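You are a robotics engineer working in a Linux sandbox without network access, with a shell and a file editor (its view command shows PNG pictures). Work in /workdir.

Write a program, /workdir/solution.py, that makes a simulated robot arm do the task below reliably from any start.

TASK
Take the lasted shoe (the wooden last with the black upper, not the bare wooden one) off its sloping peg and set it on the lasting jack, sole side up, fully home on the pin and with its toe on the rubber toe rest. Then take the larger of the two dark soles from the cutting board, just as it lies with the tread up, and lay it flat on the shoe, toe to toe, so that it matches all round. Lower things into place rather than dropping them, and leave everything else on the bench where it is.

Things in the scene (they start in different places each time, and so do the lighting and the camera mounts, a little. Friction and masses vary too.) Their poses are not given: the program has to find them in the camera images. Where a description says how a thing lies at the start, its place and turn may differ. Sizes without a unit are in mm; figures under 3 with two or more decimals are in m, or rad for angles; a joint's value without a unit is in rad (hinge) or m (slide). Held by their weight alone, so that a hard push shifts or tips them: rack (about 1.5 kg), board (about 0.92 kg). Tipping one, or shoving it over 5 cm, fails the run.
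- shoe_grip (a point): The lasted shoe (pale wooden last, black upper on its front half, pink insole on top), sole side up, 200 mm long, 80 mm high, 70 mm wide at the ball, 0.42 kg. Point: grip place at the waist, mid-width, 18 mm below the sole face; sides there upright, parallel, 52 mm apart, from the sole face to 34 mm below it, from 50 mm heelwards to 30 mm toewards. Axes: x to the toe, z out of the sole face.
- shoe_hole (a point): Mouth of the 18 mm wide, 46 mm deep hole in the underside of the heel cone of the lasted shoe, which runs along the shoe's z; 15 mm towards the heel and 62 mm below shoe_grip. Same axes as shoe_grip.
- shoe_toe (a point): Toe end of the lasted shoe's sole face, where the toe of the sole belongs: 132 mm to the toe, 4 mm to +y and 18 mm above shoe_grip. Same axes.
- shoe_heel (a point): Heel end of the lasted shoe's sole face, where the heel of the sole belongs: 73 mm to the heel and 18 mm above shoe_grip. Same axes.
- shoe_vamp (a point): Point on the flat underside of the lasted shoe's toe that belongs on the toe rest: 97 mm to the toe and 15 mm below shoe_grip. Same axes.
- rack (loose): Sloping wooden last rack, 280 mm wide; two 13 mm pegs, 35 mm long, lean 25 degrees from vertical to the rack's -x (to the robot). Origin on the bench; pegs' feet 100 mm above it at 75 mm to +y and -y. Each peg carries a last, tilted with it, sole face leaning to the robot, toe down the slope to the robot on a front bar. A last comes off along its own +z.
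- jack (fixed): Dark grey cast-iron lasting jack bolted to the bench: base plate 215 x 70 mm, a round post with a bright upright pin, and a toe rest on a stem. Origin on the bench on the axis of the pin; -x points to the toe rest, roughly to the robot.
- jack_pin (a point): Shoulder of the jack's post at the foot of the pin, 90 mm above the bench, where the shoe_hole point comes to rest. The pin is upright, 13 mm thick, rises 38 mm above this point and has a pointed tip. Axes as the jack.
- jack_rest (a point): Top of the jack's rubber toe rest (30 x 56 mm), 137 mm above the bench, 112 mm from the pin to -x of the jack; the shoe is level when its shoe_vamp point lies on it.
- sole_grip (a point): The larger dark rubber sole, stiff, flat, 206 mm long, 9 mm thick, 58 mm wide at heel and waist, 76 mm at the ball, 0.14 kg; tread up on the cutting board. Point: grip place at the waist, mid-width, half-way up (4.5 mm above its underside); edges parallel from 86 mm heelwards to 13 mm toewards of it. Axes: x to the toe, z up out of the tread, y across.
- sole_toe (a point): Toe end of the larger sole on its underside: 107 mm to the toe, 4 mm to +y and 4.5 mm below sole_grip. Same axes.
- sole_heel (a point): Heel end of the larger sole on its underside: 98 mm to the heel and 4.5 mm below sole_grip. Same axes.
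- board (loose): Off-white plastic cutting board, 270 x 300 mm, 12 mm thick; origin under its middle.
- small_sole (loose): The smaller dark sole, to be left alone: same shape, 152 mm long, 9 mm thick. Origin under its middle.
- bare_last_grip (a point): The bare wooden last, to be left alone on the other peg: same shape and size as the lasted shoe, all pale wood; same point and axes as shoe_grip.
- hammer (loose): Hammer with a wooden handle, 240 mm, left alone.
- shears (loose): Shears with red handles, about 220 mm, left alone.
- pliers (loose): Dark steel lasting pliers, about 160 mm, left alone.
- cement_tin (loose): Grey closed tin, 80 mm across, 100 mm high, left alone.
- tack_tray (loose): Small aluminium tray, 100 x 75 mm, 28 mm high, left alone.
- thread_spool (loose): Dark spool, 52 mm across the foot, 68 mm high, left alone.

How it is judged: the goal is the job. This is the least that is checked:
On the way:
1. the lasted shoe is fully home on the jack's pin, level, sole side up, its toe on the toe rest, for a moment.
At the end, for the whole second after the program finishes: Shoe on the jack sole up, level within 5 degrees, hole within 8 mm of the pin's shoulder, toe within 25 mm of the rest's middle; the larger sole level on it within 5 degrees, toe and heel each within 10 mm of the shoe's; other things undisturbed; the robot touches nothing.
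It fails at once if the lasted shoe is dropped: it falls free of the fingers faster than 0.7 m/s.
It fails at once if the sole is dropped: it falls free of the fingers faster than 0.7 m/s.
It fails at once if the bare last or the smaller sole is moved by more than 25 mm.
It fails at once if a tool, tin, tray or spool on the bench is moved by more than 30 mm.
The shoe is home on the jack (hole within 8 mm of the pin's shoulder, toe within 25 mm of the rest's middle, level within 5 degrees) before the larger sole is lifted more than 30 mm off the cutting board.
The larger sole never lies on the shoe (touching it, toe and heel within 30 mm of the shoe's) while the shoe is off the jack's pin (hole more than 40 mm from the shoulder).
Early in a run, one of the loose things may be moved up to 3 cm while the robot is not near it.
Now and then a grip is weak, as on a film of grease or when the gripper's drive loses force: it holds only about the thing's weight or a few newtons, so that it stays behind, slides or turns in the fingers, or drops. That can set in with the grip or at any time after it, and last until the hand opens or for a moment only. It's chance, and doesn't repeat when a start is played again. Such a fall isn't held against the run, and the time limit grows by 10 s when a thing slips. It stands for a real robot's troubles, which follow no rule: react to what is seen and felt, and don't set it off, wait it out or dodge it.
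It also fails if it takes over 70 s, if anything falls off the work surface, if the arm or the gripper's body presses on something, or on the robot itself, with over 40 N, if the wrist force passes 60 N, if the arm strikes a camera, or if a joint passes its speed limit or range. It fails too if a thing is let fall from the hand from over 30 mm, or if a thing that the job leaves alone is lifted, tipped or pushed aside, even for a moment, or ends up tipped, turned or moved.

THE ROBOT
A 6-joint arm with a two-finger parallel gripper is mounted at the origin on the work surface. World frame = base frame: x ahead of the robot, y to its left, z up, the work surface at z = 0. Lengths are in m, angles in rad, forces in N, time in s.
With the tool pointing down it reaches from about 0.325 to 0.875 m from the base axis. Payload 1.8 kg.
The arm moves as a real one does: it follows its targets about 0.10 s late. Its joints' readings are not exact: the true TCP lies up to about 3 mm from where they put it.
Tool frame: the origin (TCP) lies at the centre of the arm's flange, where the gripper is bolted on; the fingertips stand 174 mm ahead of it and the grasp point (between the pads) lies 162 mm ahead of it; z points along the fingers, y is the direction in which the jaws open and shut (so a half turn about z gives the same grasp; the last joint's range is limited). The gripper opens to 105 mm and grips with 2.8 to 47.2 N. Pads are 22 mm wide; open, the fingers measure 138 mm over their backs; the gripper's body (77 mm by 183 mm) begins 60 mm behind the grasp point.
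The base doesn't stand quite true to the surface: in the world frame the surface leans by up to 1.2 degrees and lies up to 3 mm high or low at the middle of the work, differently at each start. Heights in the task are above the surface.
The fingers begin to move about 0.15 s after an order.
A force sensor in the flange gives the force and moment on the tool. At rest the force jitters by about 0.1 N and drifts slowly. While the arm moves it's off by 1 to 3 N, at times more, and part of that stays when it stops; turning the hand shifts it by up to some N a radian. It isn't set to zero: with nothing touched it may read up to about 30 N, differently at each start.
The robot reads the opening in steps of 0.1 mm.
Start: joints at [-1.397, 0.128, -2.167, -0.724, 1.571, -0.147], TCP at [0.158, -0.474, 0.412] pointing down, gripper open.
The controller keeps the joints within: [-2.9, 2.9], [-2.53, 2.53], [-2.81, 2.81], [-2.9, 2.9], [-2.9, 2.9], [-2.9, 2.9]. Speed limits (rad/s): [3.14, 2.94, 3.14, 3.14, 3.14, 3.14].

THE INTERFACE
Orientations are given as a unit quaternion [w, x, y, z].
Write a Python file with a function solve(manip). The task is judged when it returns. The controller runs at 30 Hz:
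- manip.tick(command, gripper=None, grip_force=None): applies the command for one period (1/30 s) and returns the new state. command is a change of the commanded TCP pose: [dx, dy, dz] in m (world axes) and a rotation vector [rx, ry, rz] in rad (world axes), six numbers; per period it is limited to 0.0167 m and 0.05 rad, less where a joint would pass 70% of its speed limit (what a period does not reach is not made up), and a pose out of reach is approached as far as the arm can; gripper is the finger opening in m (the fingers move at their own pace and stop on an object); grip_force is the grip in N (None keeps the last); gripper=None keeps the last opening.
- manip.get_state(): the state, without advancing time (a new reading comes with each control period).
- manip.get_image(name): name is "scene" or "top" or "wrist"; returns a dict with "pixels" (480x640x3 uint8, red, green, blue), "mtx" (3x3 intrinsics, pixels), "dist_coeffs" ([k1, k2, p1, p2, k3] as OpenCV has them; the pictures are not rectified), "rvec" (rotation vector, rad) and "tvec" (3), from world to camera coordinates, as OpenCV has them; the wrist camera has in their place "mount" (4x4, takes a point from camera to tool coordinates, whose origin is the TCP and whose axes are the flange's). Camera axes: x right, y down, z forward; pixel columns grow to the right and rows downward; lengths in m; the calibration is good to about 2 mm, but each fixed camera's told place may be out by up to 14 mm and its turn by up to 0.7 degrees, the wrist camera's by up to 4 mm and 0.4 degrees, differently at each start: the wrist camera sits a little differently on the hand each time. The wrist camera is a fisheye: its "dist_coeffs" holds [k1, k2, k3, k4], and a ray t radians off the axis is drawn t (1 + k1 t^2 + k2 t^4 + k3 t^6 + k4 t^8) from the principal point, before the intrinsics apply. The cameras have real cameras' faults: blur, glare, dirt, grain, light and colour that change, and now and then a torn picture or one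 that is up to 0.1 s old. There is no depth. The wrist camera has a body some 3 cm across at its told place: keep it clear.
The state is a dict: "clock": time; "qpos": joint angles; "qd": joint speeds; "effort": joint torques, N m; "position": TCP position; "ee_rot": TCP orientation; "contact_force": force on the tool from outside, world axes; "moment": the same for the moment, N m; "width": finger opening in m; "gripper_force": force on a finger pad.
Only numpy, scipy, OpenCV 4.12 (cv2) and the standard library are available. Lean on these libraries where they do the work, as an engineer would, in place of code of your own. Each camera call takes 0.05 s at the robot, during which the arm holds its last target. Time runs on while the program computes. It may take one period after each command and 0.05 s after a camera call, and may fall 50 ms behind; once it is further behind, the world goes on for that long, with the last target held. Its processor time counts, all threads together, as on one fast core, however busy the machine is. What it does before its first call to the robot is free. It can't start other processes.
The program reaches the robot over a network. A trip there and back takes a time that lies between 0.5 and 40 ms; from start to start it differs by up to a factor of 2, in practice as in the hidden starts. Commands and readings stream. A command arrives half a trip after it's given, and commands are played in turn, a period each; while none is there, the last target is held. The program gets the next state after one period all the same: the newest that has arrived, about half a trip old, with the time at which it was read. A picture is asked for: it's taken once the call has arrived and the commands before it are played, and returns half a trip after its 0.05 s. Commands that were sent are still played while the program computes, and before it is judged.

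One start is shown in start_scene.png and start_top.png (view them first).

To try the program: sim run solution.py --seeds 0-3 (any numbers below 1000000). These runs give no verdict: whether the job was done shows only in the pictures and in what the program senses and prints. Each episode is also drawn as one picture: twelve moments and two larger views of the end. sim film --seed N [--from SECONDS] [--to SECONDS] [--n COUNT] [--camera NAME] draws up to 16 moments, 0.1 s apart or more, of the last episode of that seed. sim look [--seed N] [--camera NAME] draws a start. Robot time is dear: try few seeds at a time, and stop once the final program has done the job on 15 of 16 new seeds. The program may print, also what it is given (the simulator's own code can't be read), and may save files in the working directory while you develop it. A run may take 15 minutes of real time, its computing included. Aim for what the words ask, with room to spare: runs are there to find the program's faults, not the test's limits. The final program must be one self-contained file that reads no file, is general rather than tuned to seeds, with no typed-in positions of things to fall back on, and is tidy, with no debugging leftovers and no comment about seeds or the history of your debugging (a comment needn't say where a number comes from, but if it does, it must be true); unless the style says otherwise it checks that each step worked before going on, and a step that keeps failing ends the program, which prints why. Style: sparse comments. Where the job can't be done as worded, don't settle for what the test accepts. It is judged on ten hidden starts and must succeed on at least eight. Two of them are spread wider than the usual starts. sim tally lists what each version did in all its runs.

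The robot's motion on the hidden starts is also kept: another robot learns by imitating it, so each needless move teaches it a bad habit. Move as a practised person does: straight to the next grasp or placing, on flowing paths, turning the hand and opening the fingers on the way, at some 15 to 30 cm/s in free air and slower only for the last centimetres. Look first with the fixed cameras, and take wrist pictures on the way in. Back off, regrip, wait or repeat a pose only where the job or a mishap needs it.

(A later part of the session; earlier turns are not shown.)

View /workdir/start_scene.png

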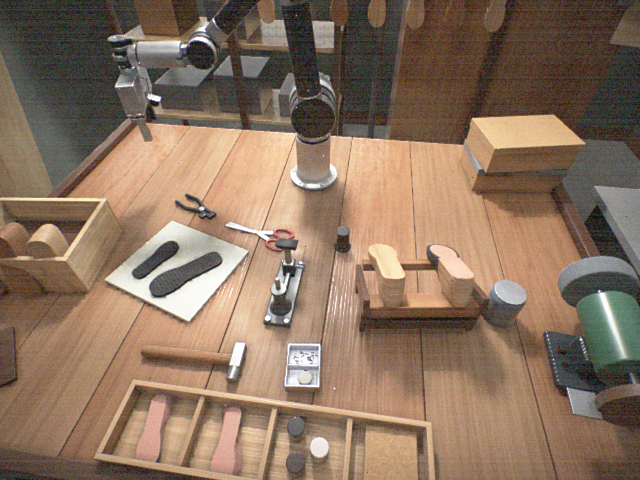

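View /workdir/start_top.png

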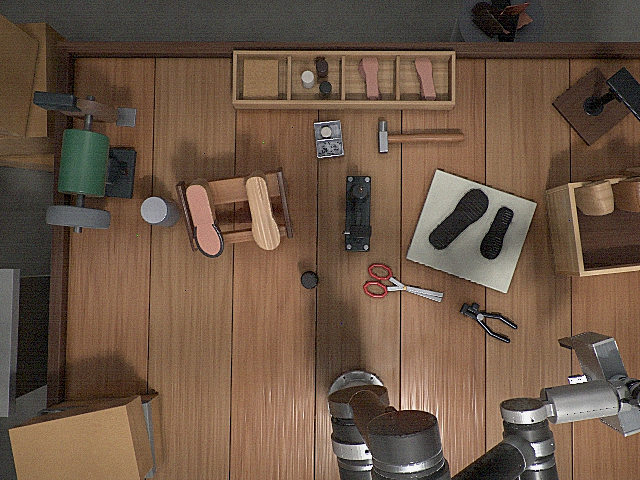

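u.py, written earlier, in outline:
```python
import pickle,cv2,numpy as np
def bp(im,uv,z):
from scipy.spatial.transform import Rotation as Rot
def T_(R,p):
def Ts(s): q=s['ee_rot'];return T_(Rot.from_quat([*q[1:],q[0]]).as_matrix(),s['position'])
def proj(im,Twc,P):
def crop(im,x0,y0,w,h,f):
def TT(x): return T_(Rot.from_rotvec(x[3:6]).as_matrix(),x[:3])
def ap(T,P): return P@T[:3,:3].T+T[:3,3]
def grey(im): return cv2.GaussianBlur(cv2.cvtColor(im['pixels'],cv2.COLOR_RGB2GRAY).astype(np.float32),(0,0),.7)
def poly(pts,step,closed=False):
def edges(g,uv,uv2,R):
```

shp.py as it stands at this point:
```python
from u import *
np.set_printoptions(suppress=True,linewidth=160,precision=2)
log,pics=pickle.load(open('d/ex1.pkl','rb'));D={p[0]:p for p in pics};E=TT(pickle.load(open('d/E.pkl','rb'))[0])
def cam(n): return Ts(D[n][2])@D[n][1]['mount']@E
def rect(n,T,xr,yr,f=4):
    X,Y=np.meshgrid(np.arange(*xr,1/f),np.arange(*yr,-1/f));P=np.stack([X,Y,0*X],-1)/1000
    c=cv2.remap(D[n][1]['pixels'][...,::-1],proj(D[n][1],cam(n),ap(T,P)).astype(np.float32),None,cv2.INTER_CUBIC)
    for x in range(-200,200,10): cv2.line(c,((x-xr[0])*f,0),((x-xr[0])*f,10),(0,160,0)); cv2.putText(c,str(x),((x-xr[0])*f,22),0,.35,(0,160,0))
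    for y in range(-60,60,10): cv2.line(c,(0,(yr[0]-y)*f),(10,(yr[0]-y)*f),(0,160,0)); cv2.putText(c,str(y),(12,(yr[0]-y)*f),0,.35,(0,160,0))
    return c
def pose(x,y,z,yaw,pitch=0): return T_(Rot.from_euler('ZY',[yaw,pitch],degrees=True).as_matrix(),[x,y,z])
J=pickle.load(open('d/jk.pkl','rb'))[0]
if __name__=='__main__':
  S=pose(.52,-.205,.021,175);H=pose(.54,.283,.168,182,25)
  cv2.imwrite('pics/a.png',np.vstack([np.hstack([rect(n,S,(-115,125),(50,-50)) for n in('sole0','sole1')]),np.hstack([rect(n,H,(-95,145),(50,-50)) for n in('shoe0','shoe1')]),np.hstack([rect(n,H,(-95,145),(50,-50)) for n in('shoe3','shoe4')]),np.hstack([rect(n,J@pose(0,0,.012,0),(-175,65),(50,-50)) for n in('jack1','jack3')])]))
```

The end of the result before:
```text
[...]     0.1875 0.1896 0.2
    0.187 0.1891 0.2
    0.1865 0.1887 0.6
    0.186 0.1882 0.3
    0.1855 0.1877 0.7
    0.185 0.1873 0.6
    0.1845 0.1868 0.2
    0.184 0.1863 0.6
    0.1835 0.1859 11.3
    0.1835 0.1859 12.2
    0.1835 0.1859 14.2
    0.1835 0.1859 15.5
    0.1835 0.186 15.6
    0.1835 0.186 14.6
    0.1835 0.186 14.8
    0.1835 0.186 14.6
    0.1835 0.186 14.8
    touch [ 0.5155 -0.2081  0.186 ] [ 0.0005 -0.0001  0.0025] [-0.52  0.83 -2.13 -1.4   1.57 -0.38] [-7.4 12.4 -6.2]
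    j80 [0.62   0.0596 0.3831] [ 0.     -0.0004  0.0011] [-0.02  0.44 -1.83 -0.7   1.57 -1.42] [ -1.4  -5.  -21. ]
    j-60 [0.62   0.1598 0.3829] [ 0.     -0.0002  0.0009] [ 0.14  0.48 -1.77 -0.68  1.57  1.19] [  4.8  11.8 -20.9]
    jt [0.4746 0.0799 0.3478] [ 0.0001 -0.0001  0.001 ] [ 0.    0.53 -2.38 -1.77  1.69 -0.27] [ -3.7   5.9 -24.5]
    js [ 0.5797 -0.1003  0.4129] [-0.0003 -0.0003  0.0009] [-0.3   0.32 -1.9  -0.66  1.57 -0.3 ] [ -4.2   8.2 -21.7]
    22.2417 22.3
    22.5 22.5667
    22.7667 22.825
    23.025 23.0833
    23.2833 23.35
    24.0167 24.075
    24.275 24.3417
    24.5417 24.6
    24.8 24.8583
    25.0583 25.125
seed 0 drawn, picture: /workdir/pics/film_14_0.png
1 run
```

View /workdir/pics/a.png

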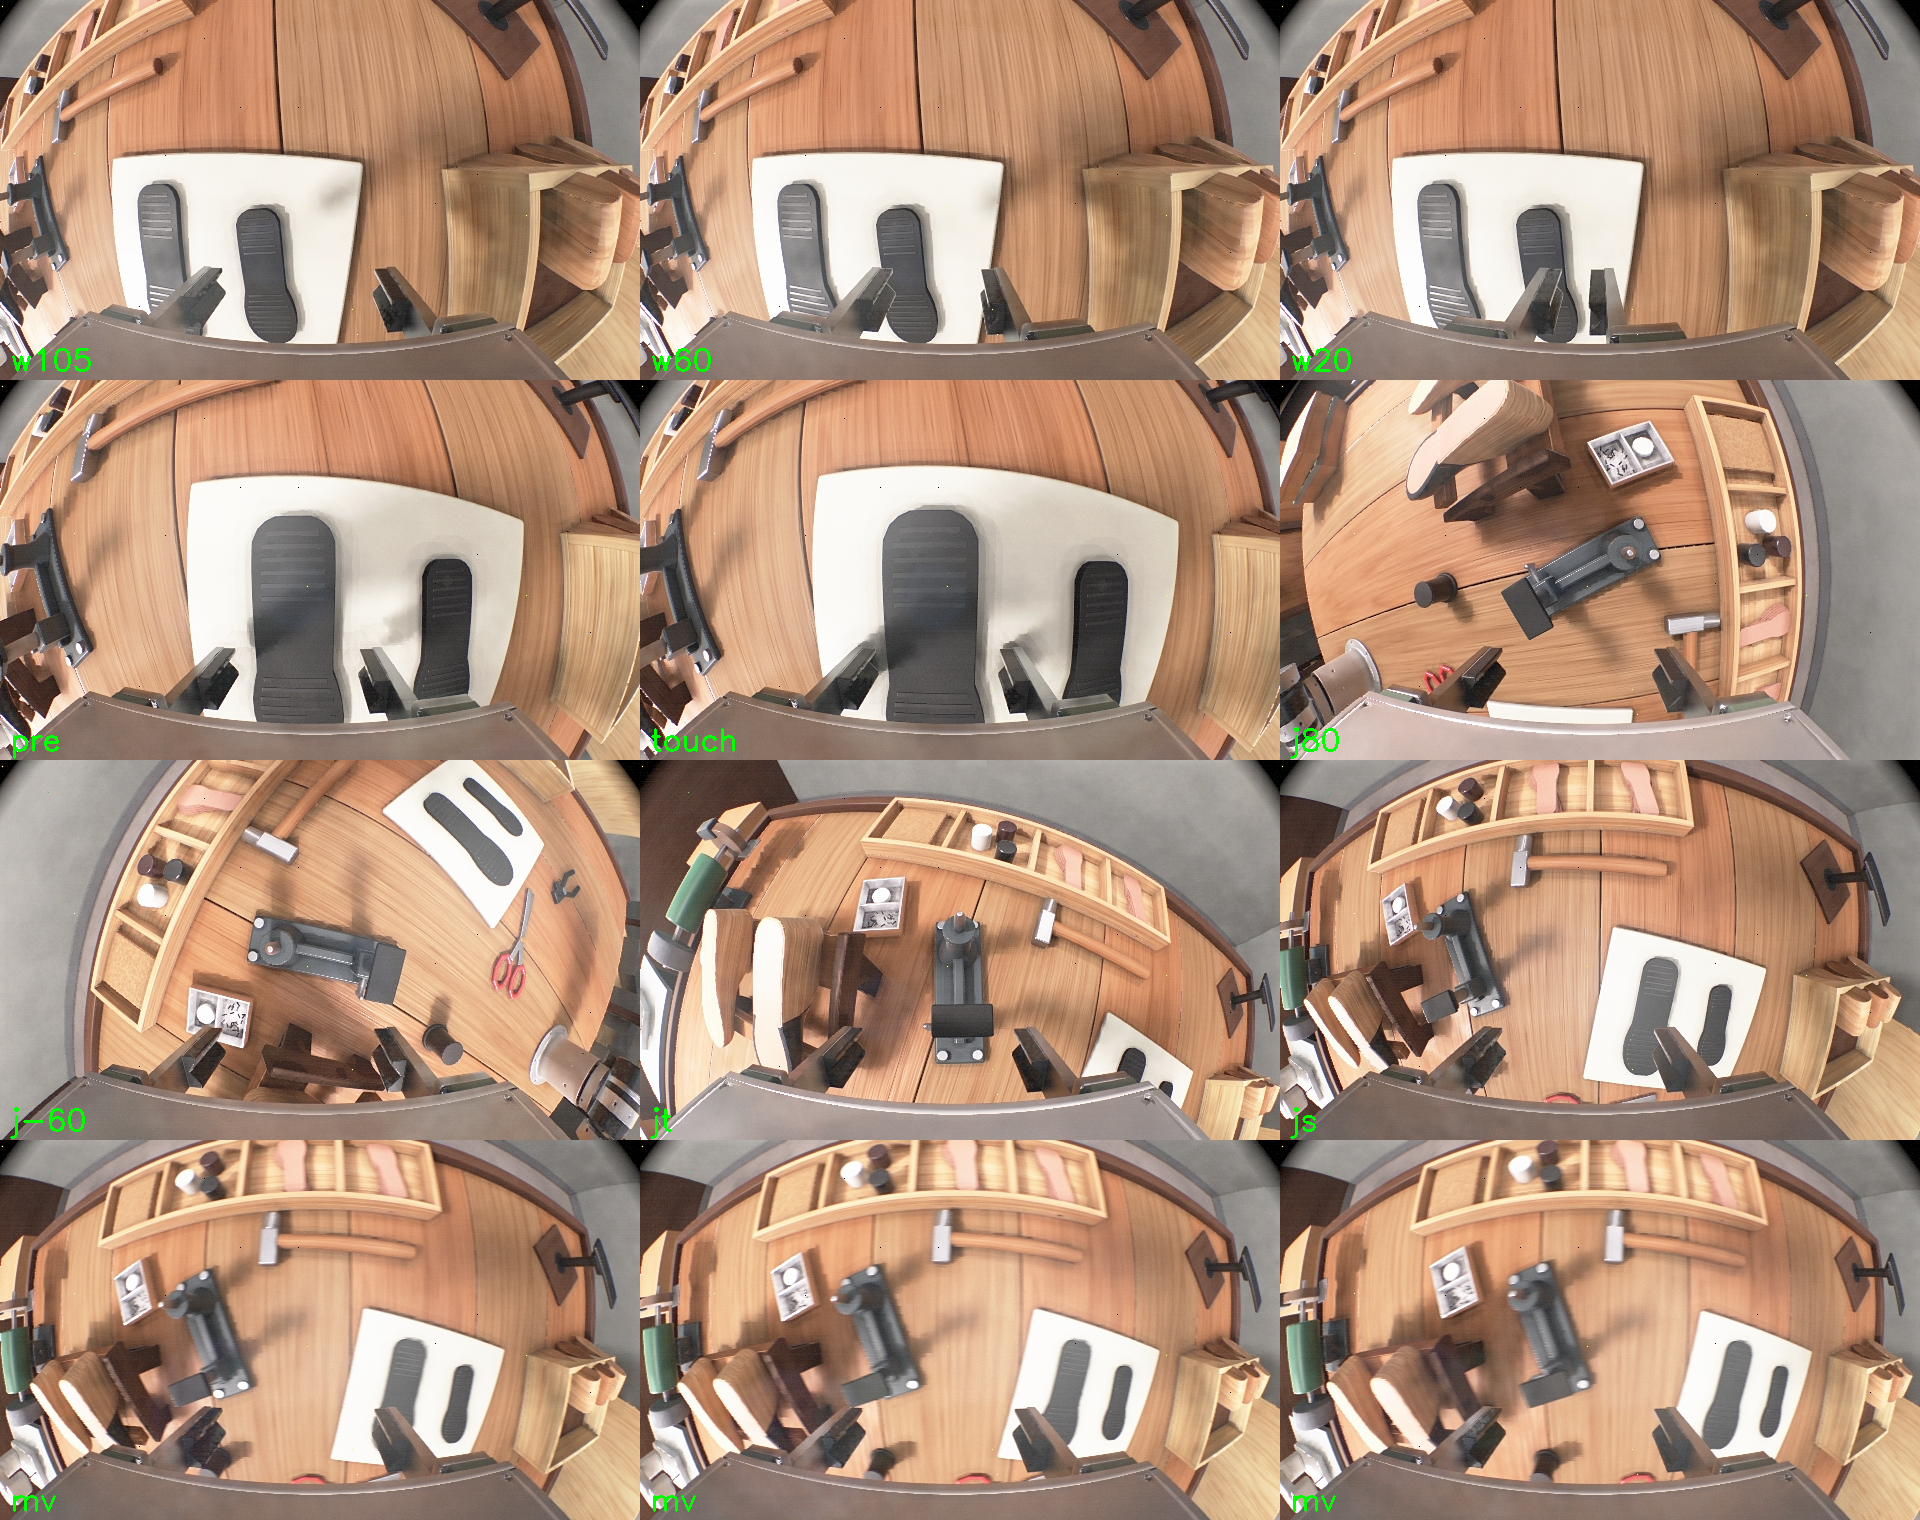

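```bash
cd /workdir; cat > bun.py <<'E'
from u import *
from scipy.optimize import least_squares
np.set_printoptions(suppress=True,linewidth=160,precision=2)
log,pics=pickle.load(open('d/ex1.pkl','rb'));log2,pics2=pickle.load(open('d/ex2.pkl','rb'))
D={p[0]:p for p in pics+pics2};G={n:grey(p[1]) for n,p in D.items()}
def pose(x,y,z,yaw,pitch=0): return T_(Rot.from_euler('ZY',[yaw,pitch],degrees=True).as_matrix(),[x,y,z])
J=pickle.load(open('d/jk.pkl','rb'))[0]
def circ(x,y,z,r,n=8):
    a=-np.arange(n)*2*np.pi/n;return np.c_[x+r*np.cos(a),y+r*np.sin(a),0*a+z]/1000,np.c_[np.sin(a),-np.cos(a),0*a],np.zeros(n)
def rect(x0,x1,w,z,drop,step):
    P,Tn=poly([(x0,-w,z),(x1,-w,z),(x1,w,z),(x0,w,z)],step,True);return P,Tn,np.full(len(P),drop/1000)
def cat(L): return [np.concatenate(a) for a in zip(*L)]
def jack(g):
    a,b,c,h,r,x0,x1,w,ph,rt,rd,dr,er=g
    return cat([circ(x,y,h,r) for x in(a,b) for y in(c,-c)]+[circ(0,0,128,rt,6),rect(x0,x1,w,ph,dr,12),rect(-127-er,-97+er,28+er,137,rd,7)])
gj=[43,-149.5,24,17,6.5,-161,54,35,12,2.5,10,10,0]
SO=np.array([(-98,-9),(-95,-18),(-88,-25.5),(-79,-29),(-30,-29),(13,-29),(27,-32.5),(42,-35),(57,-35.7),(70,-34),(83,-30),(95,-22),(103,-13),(107.5,-3),(107.5,10),(103,19),(95,28),(83,35.5),(70,39),(57,40),(42,38),(27,34),(13,29),(-30,29),(-79,29),(-88,25.5),(-95,18),(-98,9)])
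def offs(V,g):
    t=np.roll(V,-1,0)-np.roll(V,1,0);t=t/np.linalg.norm(t,axis=1,keepdims=True);return V+np.array(g)[:,None]*np.c_[t[:,1],-t[:,0]]
def pl(V,z,V0,step,closed,drop=0):
    V=np.c_[V,np.full(len(V),z)];L=[]
    for i in range(len(V)-1+closed):
        j=(i+1)%len(V);L.append(poly([V[i],V[j]],-max(1,round(np.linalg.norm(V0[i]-V0[j])/step))))
    P,Tn=cat(L);return P,Tn,np.full(len(P),drop/1000)
def sole(g): return pl(offs(SO,g),4.5,SO,4,True,9)
HE=np.array([(34,-26),(-20,-26),(-54,-26),(-63,-22),(-68,-15),(-70,-7),(-70,7),(-68,15),(-63,22),(-54,26),(-20,26),(34,26)])
IN=np.array([(40,20),(52,24),(66,28),(80,31),(94,31),(107,27),(118,19),(123,12),(126,5),(123,-2),(118,-9),(107,-19),(94,-24.5),(80,-26.5),(66,-26),(52,-23),(40,-20)])
OU=np.array([(40,-27),(52,-30),(66,-32),(80,-32.5),(94,-30.5),(109,-24.5),(122,-14),(129,-5),(132,4),(130,13),(122,24),(109,33),(94,37),(80,37),(66,34.5),(52,31),(40,27)])
def shoeV(g): return offs(HE,g[:12]),offs(IN,g[12:29]),offs(OU,g[29:46])
def shoe(g):
    a,b,c=shoeV(g);w=g[46]
    return cat([pl(a,18,HE,4,False),pl(np.vstack([[(w,25)],[(w,21)]]),18,IN[:2]*0,4,False),pl(b,18,IN,4,False),pl(np.vstack([[(w,-21)],[(w,-25)]]),18,IN[:2]*0,4,False),pl(c,18,OU,4,False)])
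def hand(g,W):
    xn,zt,yo,w,yb=g;d=W*500-52.69;xf=-xn;xb=12.3;L=[]
    for s in(1,-1):
        for pts,n in [([(xn,w+2,174),(xn,w+9,174)],4),([(xb,yo,168),(xb,yb,120)],10),([(xf,w,zt+3),(xf,w,169)],10),([(xf,w+6,zt),(xf,w+1,zt)],3)]:
            L.append(poly(((np.array(pts)+[0,d,0])*[1,s,1])[::-s],-n))
    P,Tn=cat(L);return P,Tn,np.zeros(len(P))
OB=dict(jack=(jack,np.array(gj,float),J@TT([-.003,-.001,0,0,0,0]),'jack0 jack1 jack2 jack3 jack4 shoe0 shoe1 shoe2 shoe4 j80 j-60 jt js'.split()),
 sole=(sole,np.zeros(len(SO)),pose(.515,-.204,.0165,172),'sole0 sole1 sole2 pre touch j-60 js'.split()),
 shoe=(shoe,np.r_[np.zeros(46),39.],pose(.536,.288,.1685,182,25)@TT([0,0,-.018,0,0,0]),'shoe0 shoe1 shoe2 shoe3 shoe4'.split()))
names=sorted({n for o in OB.values() for n in o[3]})
sl={};k=0
for n,l in [('E',6),('hand',5)]+[(o+'g',len(OB[o][1])) for o in OB]+[(o,6) for o in OB]+[(n,3) for n in names]: sl[n]=slice(k,k+l);k+=l
x=np.zeros(k);x[sl['E']]=pickle.load(open('d/E.pkl','rb'))[0];x[sl['hand']]=[8.2,124,63.6,50.3,65.6]
for o in OB: x[sl[o+'g']]=OB[o][1]
x0=x.copy()
def pts(M,Tco):
    P,Tn,dr=M;c=np.linalg.inv(Tco)[:3,3];out=np.c_[Tn[:,1],-Tn[:,0],0*dr]
    P=P-np.outer(dr*(((c-P)*out).sum(1)>0),[0,0,1]);return ap(Tco,P),ap(Tco,P+Tn*1e-3)
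I=np.eye(4)
def items(x):
    for o in OB:
        M=OB[o][0](x[sl[o+'g']]);T=OB[o][2]@TT(x[sl[o]])
        for n in OB[o][3]:
            c=Ts(D[n][2])@D[n][1]['mount']@TT(x[sl['E']]);c[:3,3]+=x[sl[n]];yield o,n,pts(M,np.linalg.inv(c)@T)
    for n in 'w105 w60 w20 pre touch sole0 sole1 jack1 shoe2c j80 shoe4'.split():
        yield 'hand',n,pts(hand(x[sl['hand']],D[n][2]['width']),np.linalg.inv(D[n][1]['mount']@TT(x[sl['E']])))
if __name__=='__main__':
  for it,R in enumerate((6,5,4,3,2,2)):
    O=[];
    for o,n,(A,B) in items(x):
        uv=proj(D[n][1],I,A);e=edges(G[n],uv,proj(D[n][1],I,B),R);O.append((e[0],e[1],(e[2]>5)*(uv[:,1]<335)))
    def res(x):
        r=[((proj(D[n][1],I,A)-e[0])*e[1]).sum(1)*e[2]/.3 for (o,n,(A,B)),e in zip(items(x),O)]
        gs=.1 if it<2 else 1.5
        so=offs(SO,x[sl['soleg']]);he,_,ou=shoeV(x[sl['shoeg']])
        return np.concatenate(r+[(x-x0)[sl[o+'g']]/gs for o in OB]+[x[sl[n]]/.0003 for n in names]+[x[sl['E']][3:]/.004,
          (so[3:6,1]+so[22:25,1][::-1])/.02,[(so[0,0]+so[-1,0]+so[13,0]+so[14,0]-18)/.05,(so[13,0]+so[14,0]-so[0,0]-so[-1,0]-411)/.3],(he[:3,1]+he[::-1][:3,1])/.02,[(ou[8,0]-132)/.05]])
    s=least_squares(res,x,loss='cauchy',x_scale='jac',max_nfev=8);x=s.x;print(it,x[sl['E']]*[1e3,1e3,1e3,57,57,57],x[sl['hand']],x[sl['jackg']],np.median(abs(s.fun))*.3,flush=True)
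  pickle.dump(x,open('d/bun.pkl','wb'))
  for o in OB: T=OB[o][2]@TT(x[sl[o]]);print(o,T[:3,3]*1000,Rot.from_matrix(T[:3,:3]).as_euler('ZYX',degrees=True))
  for n in names: print(n,x[sl[n]]*1000,end=' ')
  print();print(offs(SO,x[sl['soleg']]).round(1).tolist());[print(v.round(1).tolist()) for v in shoeV(x[sl['shoeg']])];print(x[sl['shoeg']][-1])
  L={(o,n):proj(D[n][1],I,A) for o,n,(A,B) in items(x)}
  def dr(o,n):
    uv=L[o,n];c=(uv.min(0)+uv.max(0))/2;return draw(D[n][1],[uv],(int(c[0]-60),max(0,int(c[1]-120)),120,240),4)
  cv2.imwrite('pics/a.png',np.vstack([np.hstack([dr('jack',n) for n in('jack2','jack3','shoe2','jt')]),np.hstack([dr('sole','sole1'),dr('shoe','shoe1'),dr('shoe','shoe3'),dr('hand','w20')])]))
E
time python3 bun.py
```

View /workdir/pics/a.png

```text
0 [-2.65 -0.6  -0.22  0.1   0.21  0.15] [  8.33 124.15  64.39  50.79  65.95] [  43.51 -149.82   24.1    17.16    6.52 -161.81   53.6    35.14   11.93    2.48    7.38   10.01   -0.29] 0.2183943185962859
1 [-2.66 -0.62 -0.32  0.11  0.22  0.14] [  8.36 124.19  64.49  50.86  65.99] [  43.44 -149.79   24.11   17.5     6.72 -161.9    53.57   35.07   11.92    2.53    5.99   10.     -0.16] 0.1725617596087646
2 [-2.66 -0.62 -0.32  0.11  0.22  0.14] [  8.37 124.19  64.49  50.86  66.  ] [  43.44 -149.79   24.11   17.51    6.72 -161.9    53.57   35.07   11.91    2.53    5.98   10.     -0.16] 0.1624751591352109
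3 [-3.09 -1.34 -6.66  0.24  0.58  0.12] [  8.7  122.19  67.38  52.64  68.6 ] [  43.   -150.37   24.15   17.88    6.75 -162.71   53.39   35.25   11.      2.61    5.      8.1    -0.01] 0.1315727181862467
4 [-3.09 -1.34 -6.62  0.24  0.58  0.12] [  8.71 122.22  67.39  52.65  68.59] [  42.91 -150.36   24.15   17.98    6.78 -162.74   53.36   35.3    10.89    2.6     4.92    7.8    -0.02] 0.11555078212435377
5 [-2.51 -1.95 -5.45  0.14  0.41  0.17] [  9.21 124.16  67.48  53.    68.83] [  42.34 -150.02   24.05   18.72    6.75 -162.4    52.85   35.24   11.27    2.51    4.9     7.12   -0.1 ] 0.10561650341804643
jack [678.47 124.56   5.05] [17.83 -0.19  0.78]
sole [ 517.46 -202.46   20.54] [171.4    0.24  -1.69]
shoe [547.11 286.98 154.1 ] [-178.67   24.49   -0.25]
j-60 [ 1.88 -0.01  0.54] j80 [ 0.93 -3.2  -0.12] jack0 [-1.25 -1.17  0.12] jack1 [-0.11 -1.57 -0.09] jack2 [ 0.36 -1.65 -0.47] jack3 [-0.53  0.11  1.89] jack4 [ 0.82 -1.38  0.58] js [-2.36 -0.84 -0.16] jt [ 2.85 -0.92 -0.95] pre [-0.24  2.57  0.12] shoe0 [ 3.99 -0.33  0.13] shoe1 [ 3.9   0.72 -0.07] shoe2 [ 3.98 -0.48 -0.72] shoe3 [3.65 0.47 0.39] shoe4 [ 1.3  -0.06 -0.28] sole0 [-0.97  3.43 -0.11] sole1 [-0.32  2.97 -0.5 ] sole2 [-0.81  2.71  0.01] touch [-1.26  3.26 -0.03] 
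[[-98.4, -9.0], [-95.8, -18.5], [-88.1, -25.7], [-79.0, -28.7], [-30.0, -28.9], [13.0, -29.0], [26.9, -32.8], [41.9, -35.5], [57.0, -35.7], [70.1, -34.4], [83.3, -30.7], [95.7, -22.8], [103.8, -13.5], [107.3, -3.0], [107.6, 10.0], [106.1, 21.2], [98.0, 31.6], [84.2, 38.3], [70.2, 40.1], [57.0, 39.9], [42.0, 37.8], [27.1, 33.8], [13.0, 29.0], [-30.0, 28.9], [-79.0, 28.7], [-88.2, 25.8], [-95.9, 18.6], [-98.4, 9.0]]
[[34.2, -26.2], [-20.0, -26.3], [-54.0, -26.0], [-62.9, -21.9], [-68.6, -15.3], [-71.2, -7.1], [-70.9, 7.1], [-68.6, 15.3], [-62.2, 21.0], [-54.0, 26.0], [-20.0, 26.3], [34.2, 26.2]]
[[39.7, 20.1], [51.8, 24.8], [65.8, 28.8], [80.0, 31.0], [94.0, 30.7], [107.3, 27.6], [118.5, 19.6], [122.8, 11.9], [125.0, 5.0], [122.2, -1.5], [118.2, -9.2], [107.0, -19.0], [94.0, -24.5], [80.0, -26.5], [66.0, -26.3], [51.9, -23.4], [40.2, -20.0]]
[[55.6, -23.7], [52.7, -26.6], [66.0, -31.6], [80.0, -32.8], [94.2, -31.2], [109.9, -26.1], [123.5, -15.5], [129.0, -5.0], [132.0, 4.0], [130.8, 13.4], [124.5, 26.6], [110.1, 35.4], [94.2, 38.2], [80.0, 36.9], [65.9, 34.9], [52.0, 31.2], [39.1, 27.2]]
37.780785917849904

real	0m53.800s
user	1m13.527s
sys	0m0.220s
```

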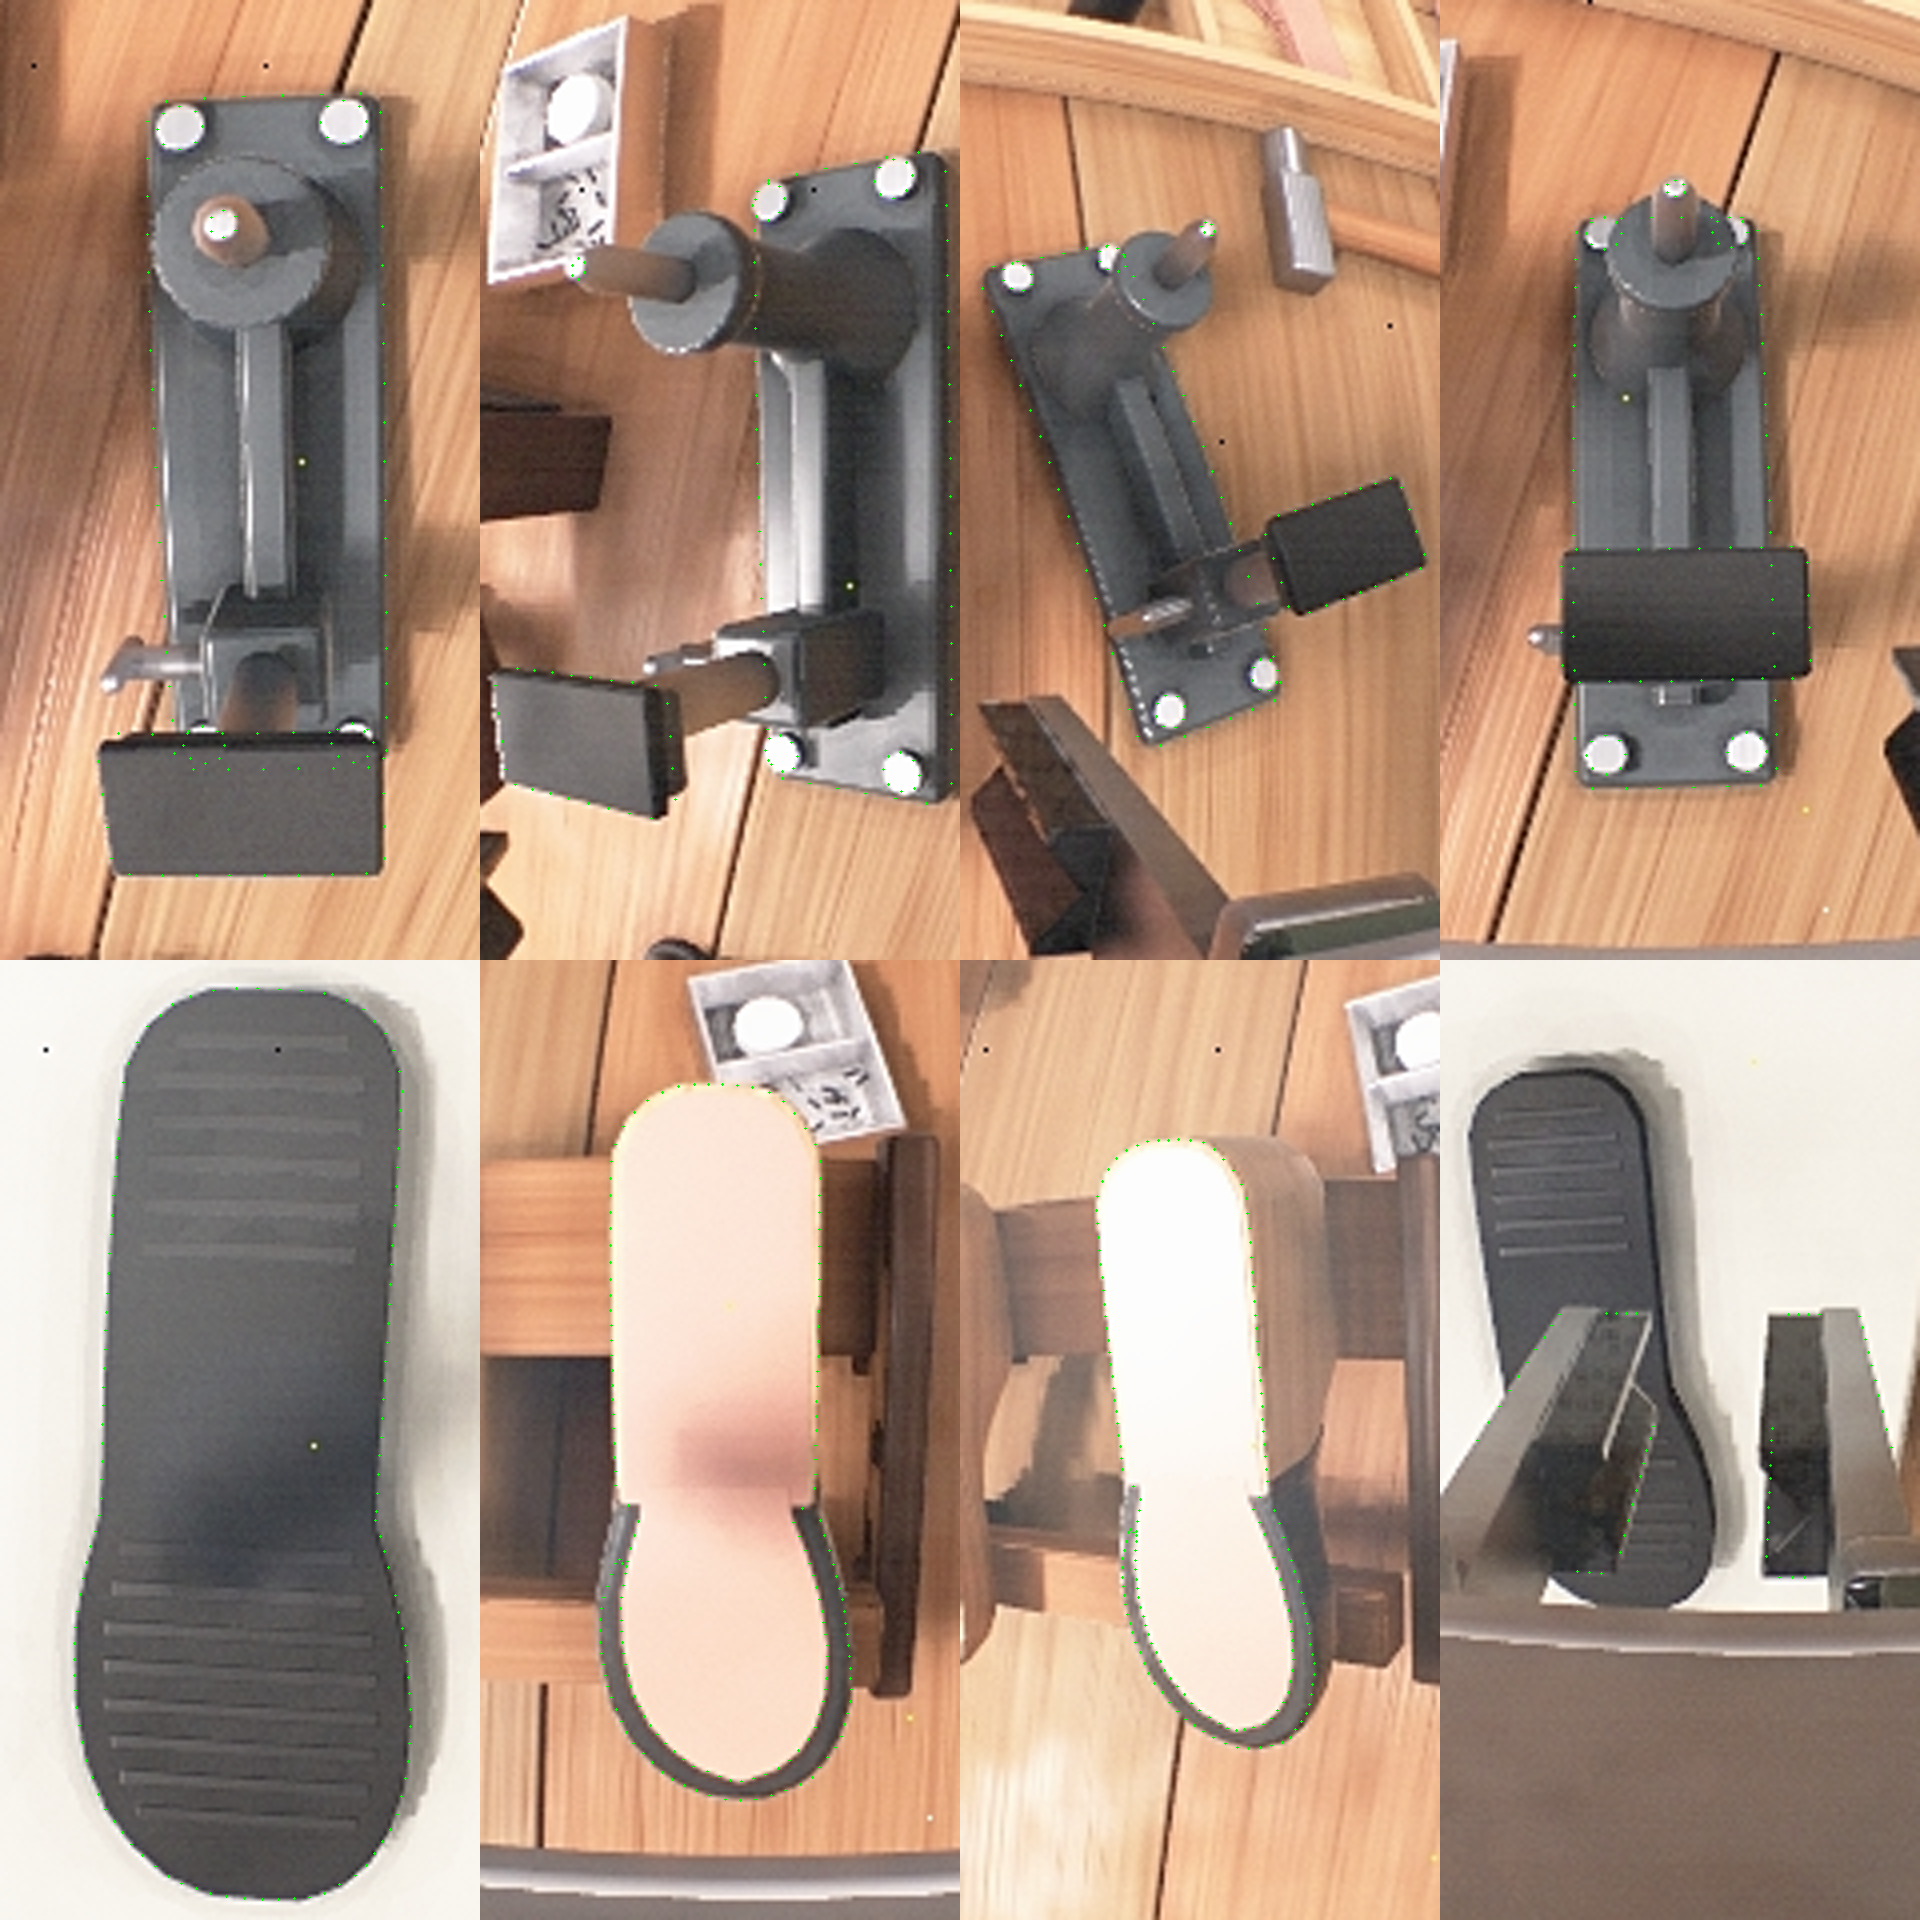

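```bash
cd /workdir; cat > fk.py <<'E'
from u import *
from scipy.optimize import least_squares
np.set_printoptions(suppress=True,linewidth=160,precision=4)
def axes(q,g):
    d1,a2,a3,d4,d5,d6=g;z=np.array([0,0,1.]);r=np.array([np.cos(q[0]),np.sin(q[0]),0]);n=np.cross(z,r)
    u=lambda a:np.sin(a)*r+np.cos(a)*z
    p2=d1*z;p3=p2+a2*u(q[1]);p4=p3+a3*u(q[1]-q[2]);a5=u(q[1]-q[2]+q[3]);p5=p4+d4*n+d5*a5
    t=np.cos(q[4])*n+np.sin(q[4])*np.cross(n,a5)
    return [z*0,p2,p3,p4,p5,p5],[z,n,-n,n,a5,t],p5+d6*t
if __name__=='__main__':
  L=[l[0] for f in('ex1','ex2') for l in pickle.load(open(f'd/{f}.pkl','rb'))[0][::20]]
  s=least_squares(lambda g:np.concatenate([axes(l['qpos'],g)[2]-l['position'] for l in L]),[.2,.4,.4,.07,.1,.1]);print(s.x,abs(s.fun).max())
  print(max(abs(axes(l['qpos'],s.x)[1][5]-Ts(l)[:3,2]).max() for l in L))
E
python3 fk.py
```

```text
[0.2457 0.3911 0.3161 0.0739 0.2095 0.0122] 0.02357315681005684
0.8114855887834647
```

```bash
cd /workdir; sed -i 's/t=np.cos(q\[4\])\*n/t=-np.cos(q[4])*n/' fk.py; python3 fk.py
```

```text
[0.277  0.3937 0.3212 0.0731 0.2038 0.0422] 5.366818101038007e-11
4.200199216208844e-16
```

```bash
cd /workdir; python3 - <<'E'
s=open('bun.py').read()
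s=s.replace("[('E',6),","[('E',6),('q',6),('K',4),")
s=s.replace("c=Ts(D[n][2])@D[n][1]['mount']@TT(x[sl['E']]);c[:3,3]+=x[sl[n]]","c=dq(n,x[sl['q']])@Ts(D[n][2])@D[n][1]['mount']@TT(x[sl['E']]);c[:3,3]+=x[sl[n]]")
s=s.replace("I=np.eye(4)","""I=np.eye(4)
from fk import axes
AX={n:axes(D[n][2]['qpos'],[0.277,0.3937,0.3212,0.0731,0.2038,0.0422]) for n in D}
def dq(n,q):
    p,a=np.array(AX[n][0]),np.array(AX[n][1])*q[:,None];return TT(np.r_[np.cross(p,a).sum(0),a.sum(0)])
def KK(x):
    im=D['w20'][1];K=im['mtx'].copy();k=x[sl['K']];K[0,0]+=k[0];K[1,1]+=k[0];K[0,2]+=k[1];K[1,2]+=k[2];return dict(mtx=K,dist_coeffs=im['dist_coeffs']+np.r_[k[3]/100,0,0,0])
import sys;KS=float(sys.argv[1]) if len(sys.argv)>1 else 1
def rob(r): return np.sign(r)*np.sqrt(np.log1p(r*r))""")
s=s.replace("proj(D[n][1],I,","proj(KK(x),I,").replace("r=[((proj(KK(x),I,A)-e[0])*e[1]).sum(1)*e[2]/.3 for","r=[rob(((proj(KK(x),I,A)-e[0])*e[1]).sum(1)*e[2]/.3)*.5 for")
s=s.replace("loss='cauchy',x_scale='jac',max_nfev=8","x_scale='jac',max_nfev=12").replace("[x[sl['E']][3:]/.004,","[x[sl['E']][3:]/.004,x[sl['q']]/.002,x[sl['K']]/KS,")
s=s.replace("x[sl['hand']],x[sl['jackg']],np","x[sl['q']]*1e3,x[sl['K']],x[sl['hand']],x[sl['jackg']],s.cost,np").replace("'d/bun.pkl'","f'd/bun{KS}.pkl'")
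open('bun.py','w').write(s)
E
export OMP_NUM_THREADS=2; python3 bun.py 0.01 > o1 & python3 bun.py 2 >o2; wait; tail -n 11 o1 o2
```

```text
==> o1 <==
4 [-2.6545 -2.4997 -1.1828 -0.0481  0.3984  0.1339] [ 0.0555  2.9183  2.8092  3.9996 -1.8167 -8.6257] [-0.0003 -0.0002  0.0002 -0.0009] [  9.74   127.6358  66.442   52.709   68.0423] [  42.4036 -149.7857   24.0312   18.6918    6.7416 -162.0759   52.7495   34.9794   11.8905    2.5743    5.8881    8.0338   -0.2133] 335.6849270090942 0.06287893174606933
5 [-2.6475 -2.5245 -1.2261 -0.0524  0.397   0.1337] [ 0.0543  2.9022  2.8558  4.01   -1.8289 -8.6304] [-0.0003 -0.0002  0.0002 -0.0009] [  9.747  127.6428  66.4737  52.7307  68.0661] [  42.4393 -149.7866   24.0356   18.6856    6.7393 -162.0422   52.7588   34.9977   11.9841    2.568     5.8304    8.0753   -0.2062] 338.94823261897824 0.06299242839237691
jack [675.4611 125.381   -0.4821] [18.3634  0.2857  0.6381]
sole [ 517.1702 -204.8495   12.8525] [171.9766  -0.6279  -1.7393]
shoe [543.6037 287.1626 150.2997] [-177.9543   24.2408    0.054 ]
j-60 [ 0.006  -0.0615  0.1476] j80 [ 0.0366 -0.3576  0.0147] jack0 [-0.1487 -0.2374  0.0303] jack1 [-0.1012 -0.1012  0.0025] jack2 [-0.0956 -0.2929 -0.0271] jack3 [-0.109  -0.3207  0.0814] jack4 [-0.0514 -0.006   0.0613] js [-0.1613 -0.8569  0.4189] jt [ 0.2256 -0.0938 -0.0351] pre [0.265  0.026  0.0425] shoe0 [ 0.2783  0.2159 -0.0279] shoe1 [-0.0557  0.9599  0.0002] shoe2 [-0.095  -0.0042 -0.3672] shoe3 [ 0.5435 -0.015   0.1146] shoe4 [-0.3353 -0.3255 -0.0838] sole0 [0.1777 0.5142 0.0481] sole1 [ 0.094   0.0902 -0.1868] sole2 [-0.0278  0.2523 -0.0455] touch [-0.4457  0.6139 -0.1888] 
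[[-98.2, -9.0], [-95.9, -18.5], [-88.3, -25.9], [-79.0, -29.0], [-30.0, -29.3], [13.0, -29.3], [27.0, -32.7], [41.9, -35.7], [57.0, -36.1], [70.2, -35.0], [83.7, -31.4], [96.4, -23.7], [105.0, -14.3], [108.1, -3.1], [106.5, 9.8], [105.4, 20.7], [97.3, 30.8], [84.3, 38.4], [70.2, 40.3], [57.0, 39.9], [42.0, 37.8], [27.1, 33.5], [13.0, 29.3], [-30.0, 29.3], [-79.0, 29.0], [-88.3, 25.9], [-95.9, 18.6], [-98.4, 9.0]]
[[34.0, -26.0], [-20.0, -26.2], [-54.0, -25.7], [-62.5, -21.4], [-68.1, -15.0], [-70.6, -7.1], [-70.3, 7.0], [-68.0, 15.0], [-62.0, 20.7], [-54.0, 25.7], [-20.0, 26.2], [34.0, 26.0]]
[[40.0, 20.0], [51.8, 24.6], [65.9, 28.5], [80.0, 30.6], [93.9, 30.3], [107.1, 27.1], [118.1, 19.1], [122.3, 11.6], [124.6, 5.0], [121.9, -1.3], [118.0, -9.0], [106.9, -18.8], [94.0, -24.4], [80.0, -26.4], [66.0, -26.3], [51.9, -23.5], [40.1, -20.0]]
[[40.3, -26.9], [52.7, -26.5], [66.0, -31.6], [80.0, -32.7], [94.2, -31.1], [109.8, -25.8], [123.1, -15.2], [128.6, -4.8], [132.0, 4.0], [130.3, 13.1], [123.8, 25.8], [109.8, 34.8], [94.1, 37.8], [80.0, 36.6], [66.0, 34.5], [52.0, 30.9], [39.6, 27.1]]
37.771659560147796

==> o2 <==
4 [-2.7554 -2.7811 -0.4111 -0.3355  0.1657  0.1202] [ 0.0448  2.1851  2.8397  3.6683 -1.3111 -8.6335] [-0.5299 -1.1421  0.9581 -0.1249] [  9.9056 128.3283  66.529   52.8504  68.1259] [  42.5412 -149.8509   24.0481   18.6825    6.7383 -162.1365   52.8956   34.9124   11.8596    2.5527    5.8612    8.3263   -0.2125] 332.9207690547394 0.0637866351448028
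5 [-2.7534 -2.8043 -0.4164 -0.3381  0.1674  0.1195] [ 0.045   2.1802  2.9197  3.6596 -1.3166 -8.655 ] [-0.5461 -1.1332  0.9489 -0.1122] [  9.9131 128.3468  66.5413  52.8613  68.1437] [  42.5791 -149.8261   24.0564   18.6637    6.744  -162.1071   52.9215   34.9336   11.9275    2.5509    5.8355    8.3573   -0.2124] 333.9077686280685 0.06481921009868022
jack [675.7479 125.4296  -0.0556] [18.3532  0.2906  0.624 ]
sole [ 517.3787 -204.9673   13.7698] [171.9857  -0.6772  -0.9136]
shoe [543.6534 287.3591 150.7322] [-177.9745   24.2692   -0.0062]
j-60 [ 0.0431 -0.0812  0.1306] j80 [-0.008  -0.3661  0.0128] jack0 [-0.1451 -0.2448 -0.0035] jack1 [-0.0616 -0.0747 -0.0087] jack2 [-0.0885 -0.2938  0.0148] jack3 [-0.1073 -0.3048  0.105 ] jack4 [-0.0096 -0.0105  0.0548] js [-0.2611 -0.9281  0.4236] jt [ 0.2368 -0.1017 -0.023 ] pre [0.269  0.019  0.0616] shoe0 [ 0.3144  0.2235 -0.0416] shoe1 [-0.0764  0.9764  0.0063] shoe2 [-0.1222  0.0336 -0.3766] shoe3 [ 0.535  -0.0077  0.1243] shoe4 [-0.3661 -0.3261 -0.1301] sole0 [ 0.184   0.5409 -0.0145] sole1 [ 0.1133  0.1121 -0.1764] sole2 [-0.0229  0.2312 -0.0166] touch [-0.4268  0.6028 -0.1426] 
[[-98.2, -9.0], [-95.9, -18.5], [-88.2, -25.9], [-79.0, -29.0], [-30.0, -29.2], [13.0, -29.2], [27.0, -32.7], [41.9, -35.6], [57.0, -36.0], [70.2, -34.9], [83.6, -31.3], [96.3, -23.5], [104.7, -14.1], [108.0, -3.1], [106.7, 9.8], [105.5, 20.7], [97.2, 30.7], [84.2, 38.2], [70.2, 40.2], [57.0, 39.9], [42.0, 37.8], [27.1, 33.5], [13.0, 29.2], [-30.0, 29.2], [-79.0, 29.0], [-88.3, 25.9], [-95.9, 18.5], [-98.4, 9.0]]
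[[34.0, -26.0], [-20.0, -26.2], [-54.0, -25.7], [-62.5, -21.4], [-68.1, -15.1], [-70.6, -7.1], [-70.3, 7.0], [-68.0, 15.0], [-62.0, 20.7], [-54.0, 25.7], [-20.0, 26.2], [34.0, 26.0]]
[[40.0, 20.0], [51.8, 24.6], [65.9, 28.6], [80.0, 30.7], [93.9, 30.3], [107.1, 27.2], [118.2, 19.2], [122.4, 11.6], [124.6, 5.0], [121.9, -1.4], [117.9, -8.9], [106.9, -18.8], [94.0, -24.3], [80.0, -26.4], [66.0, -26.3], [51.9, -23.5], [40.1, -20.0]]
[[40.3, -26.9], [52.7, -26.5], [66.0, -31.7], [80.0, -32.7], [94.2, -31.1], [109.8, -25.8], [123.1, -15.2], [128.6, -4.8], [132.0, 4.0], [130.3, 13.2], [123.8, 25.9], [109.8, 34.8], [94.1, 37.8], [80.0, 36.6], [66.0, 34.6], [52.0, 30.9], [39.6, 27.1]]
37.73429400283699
```

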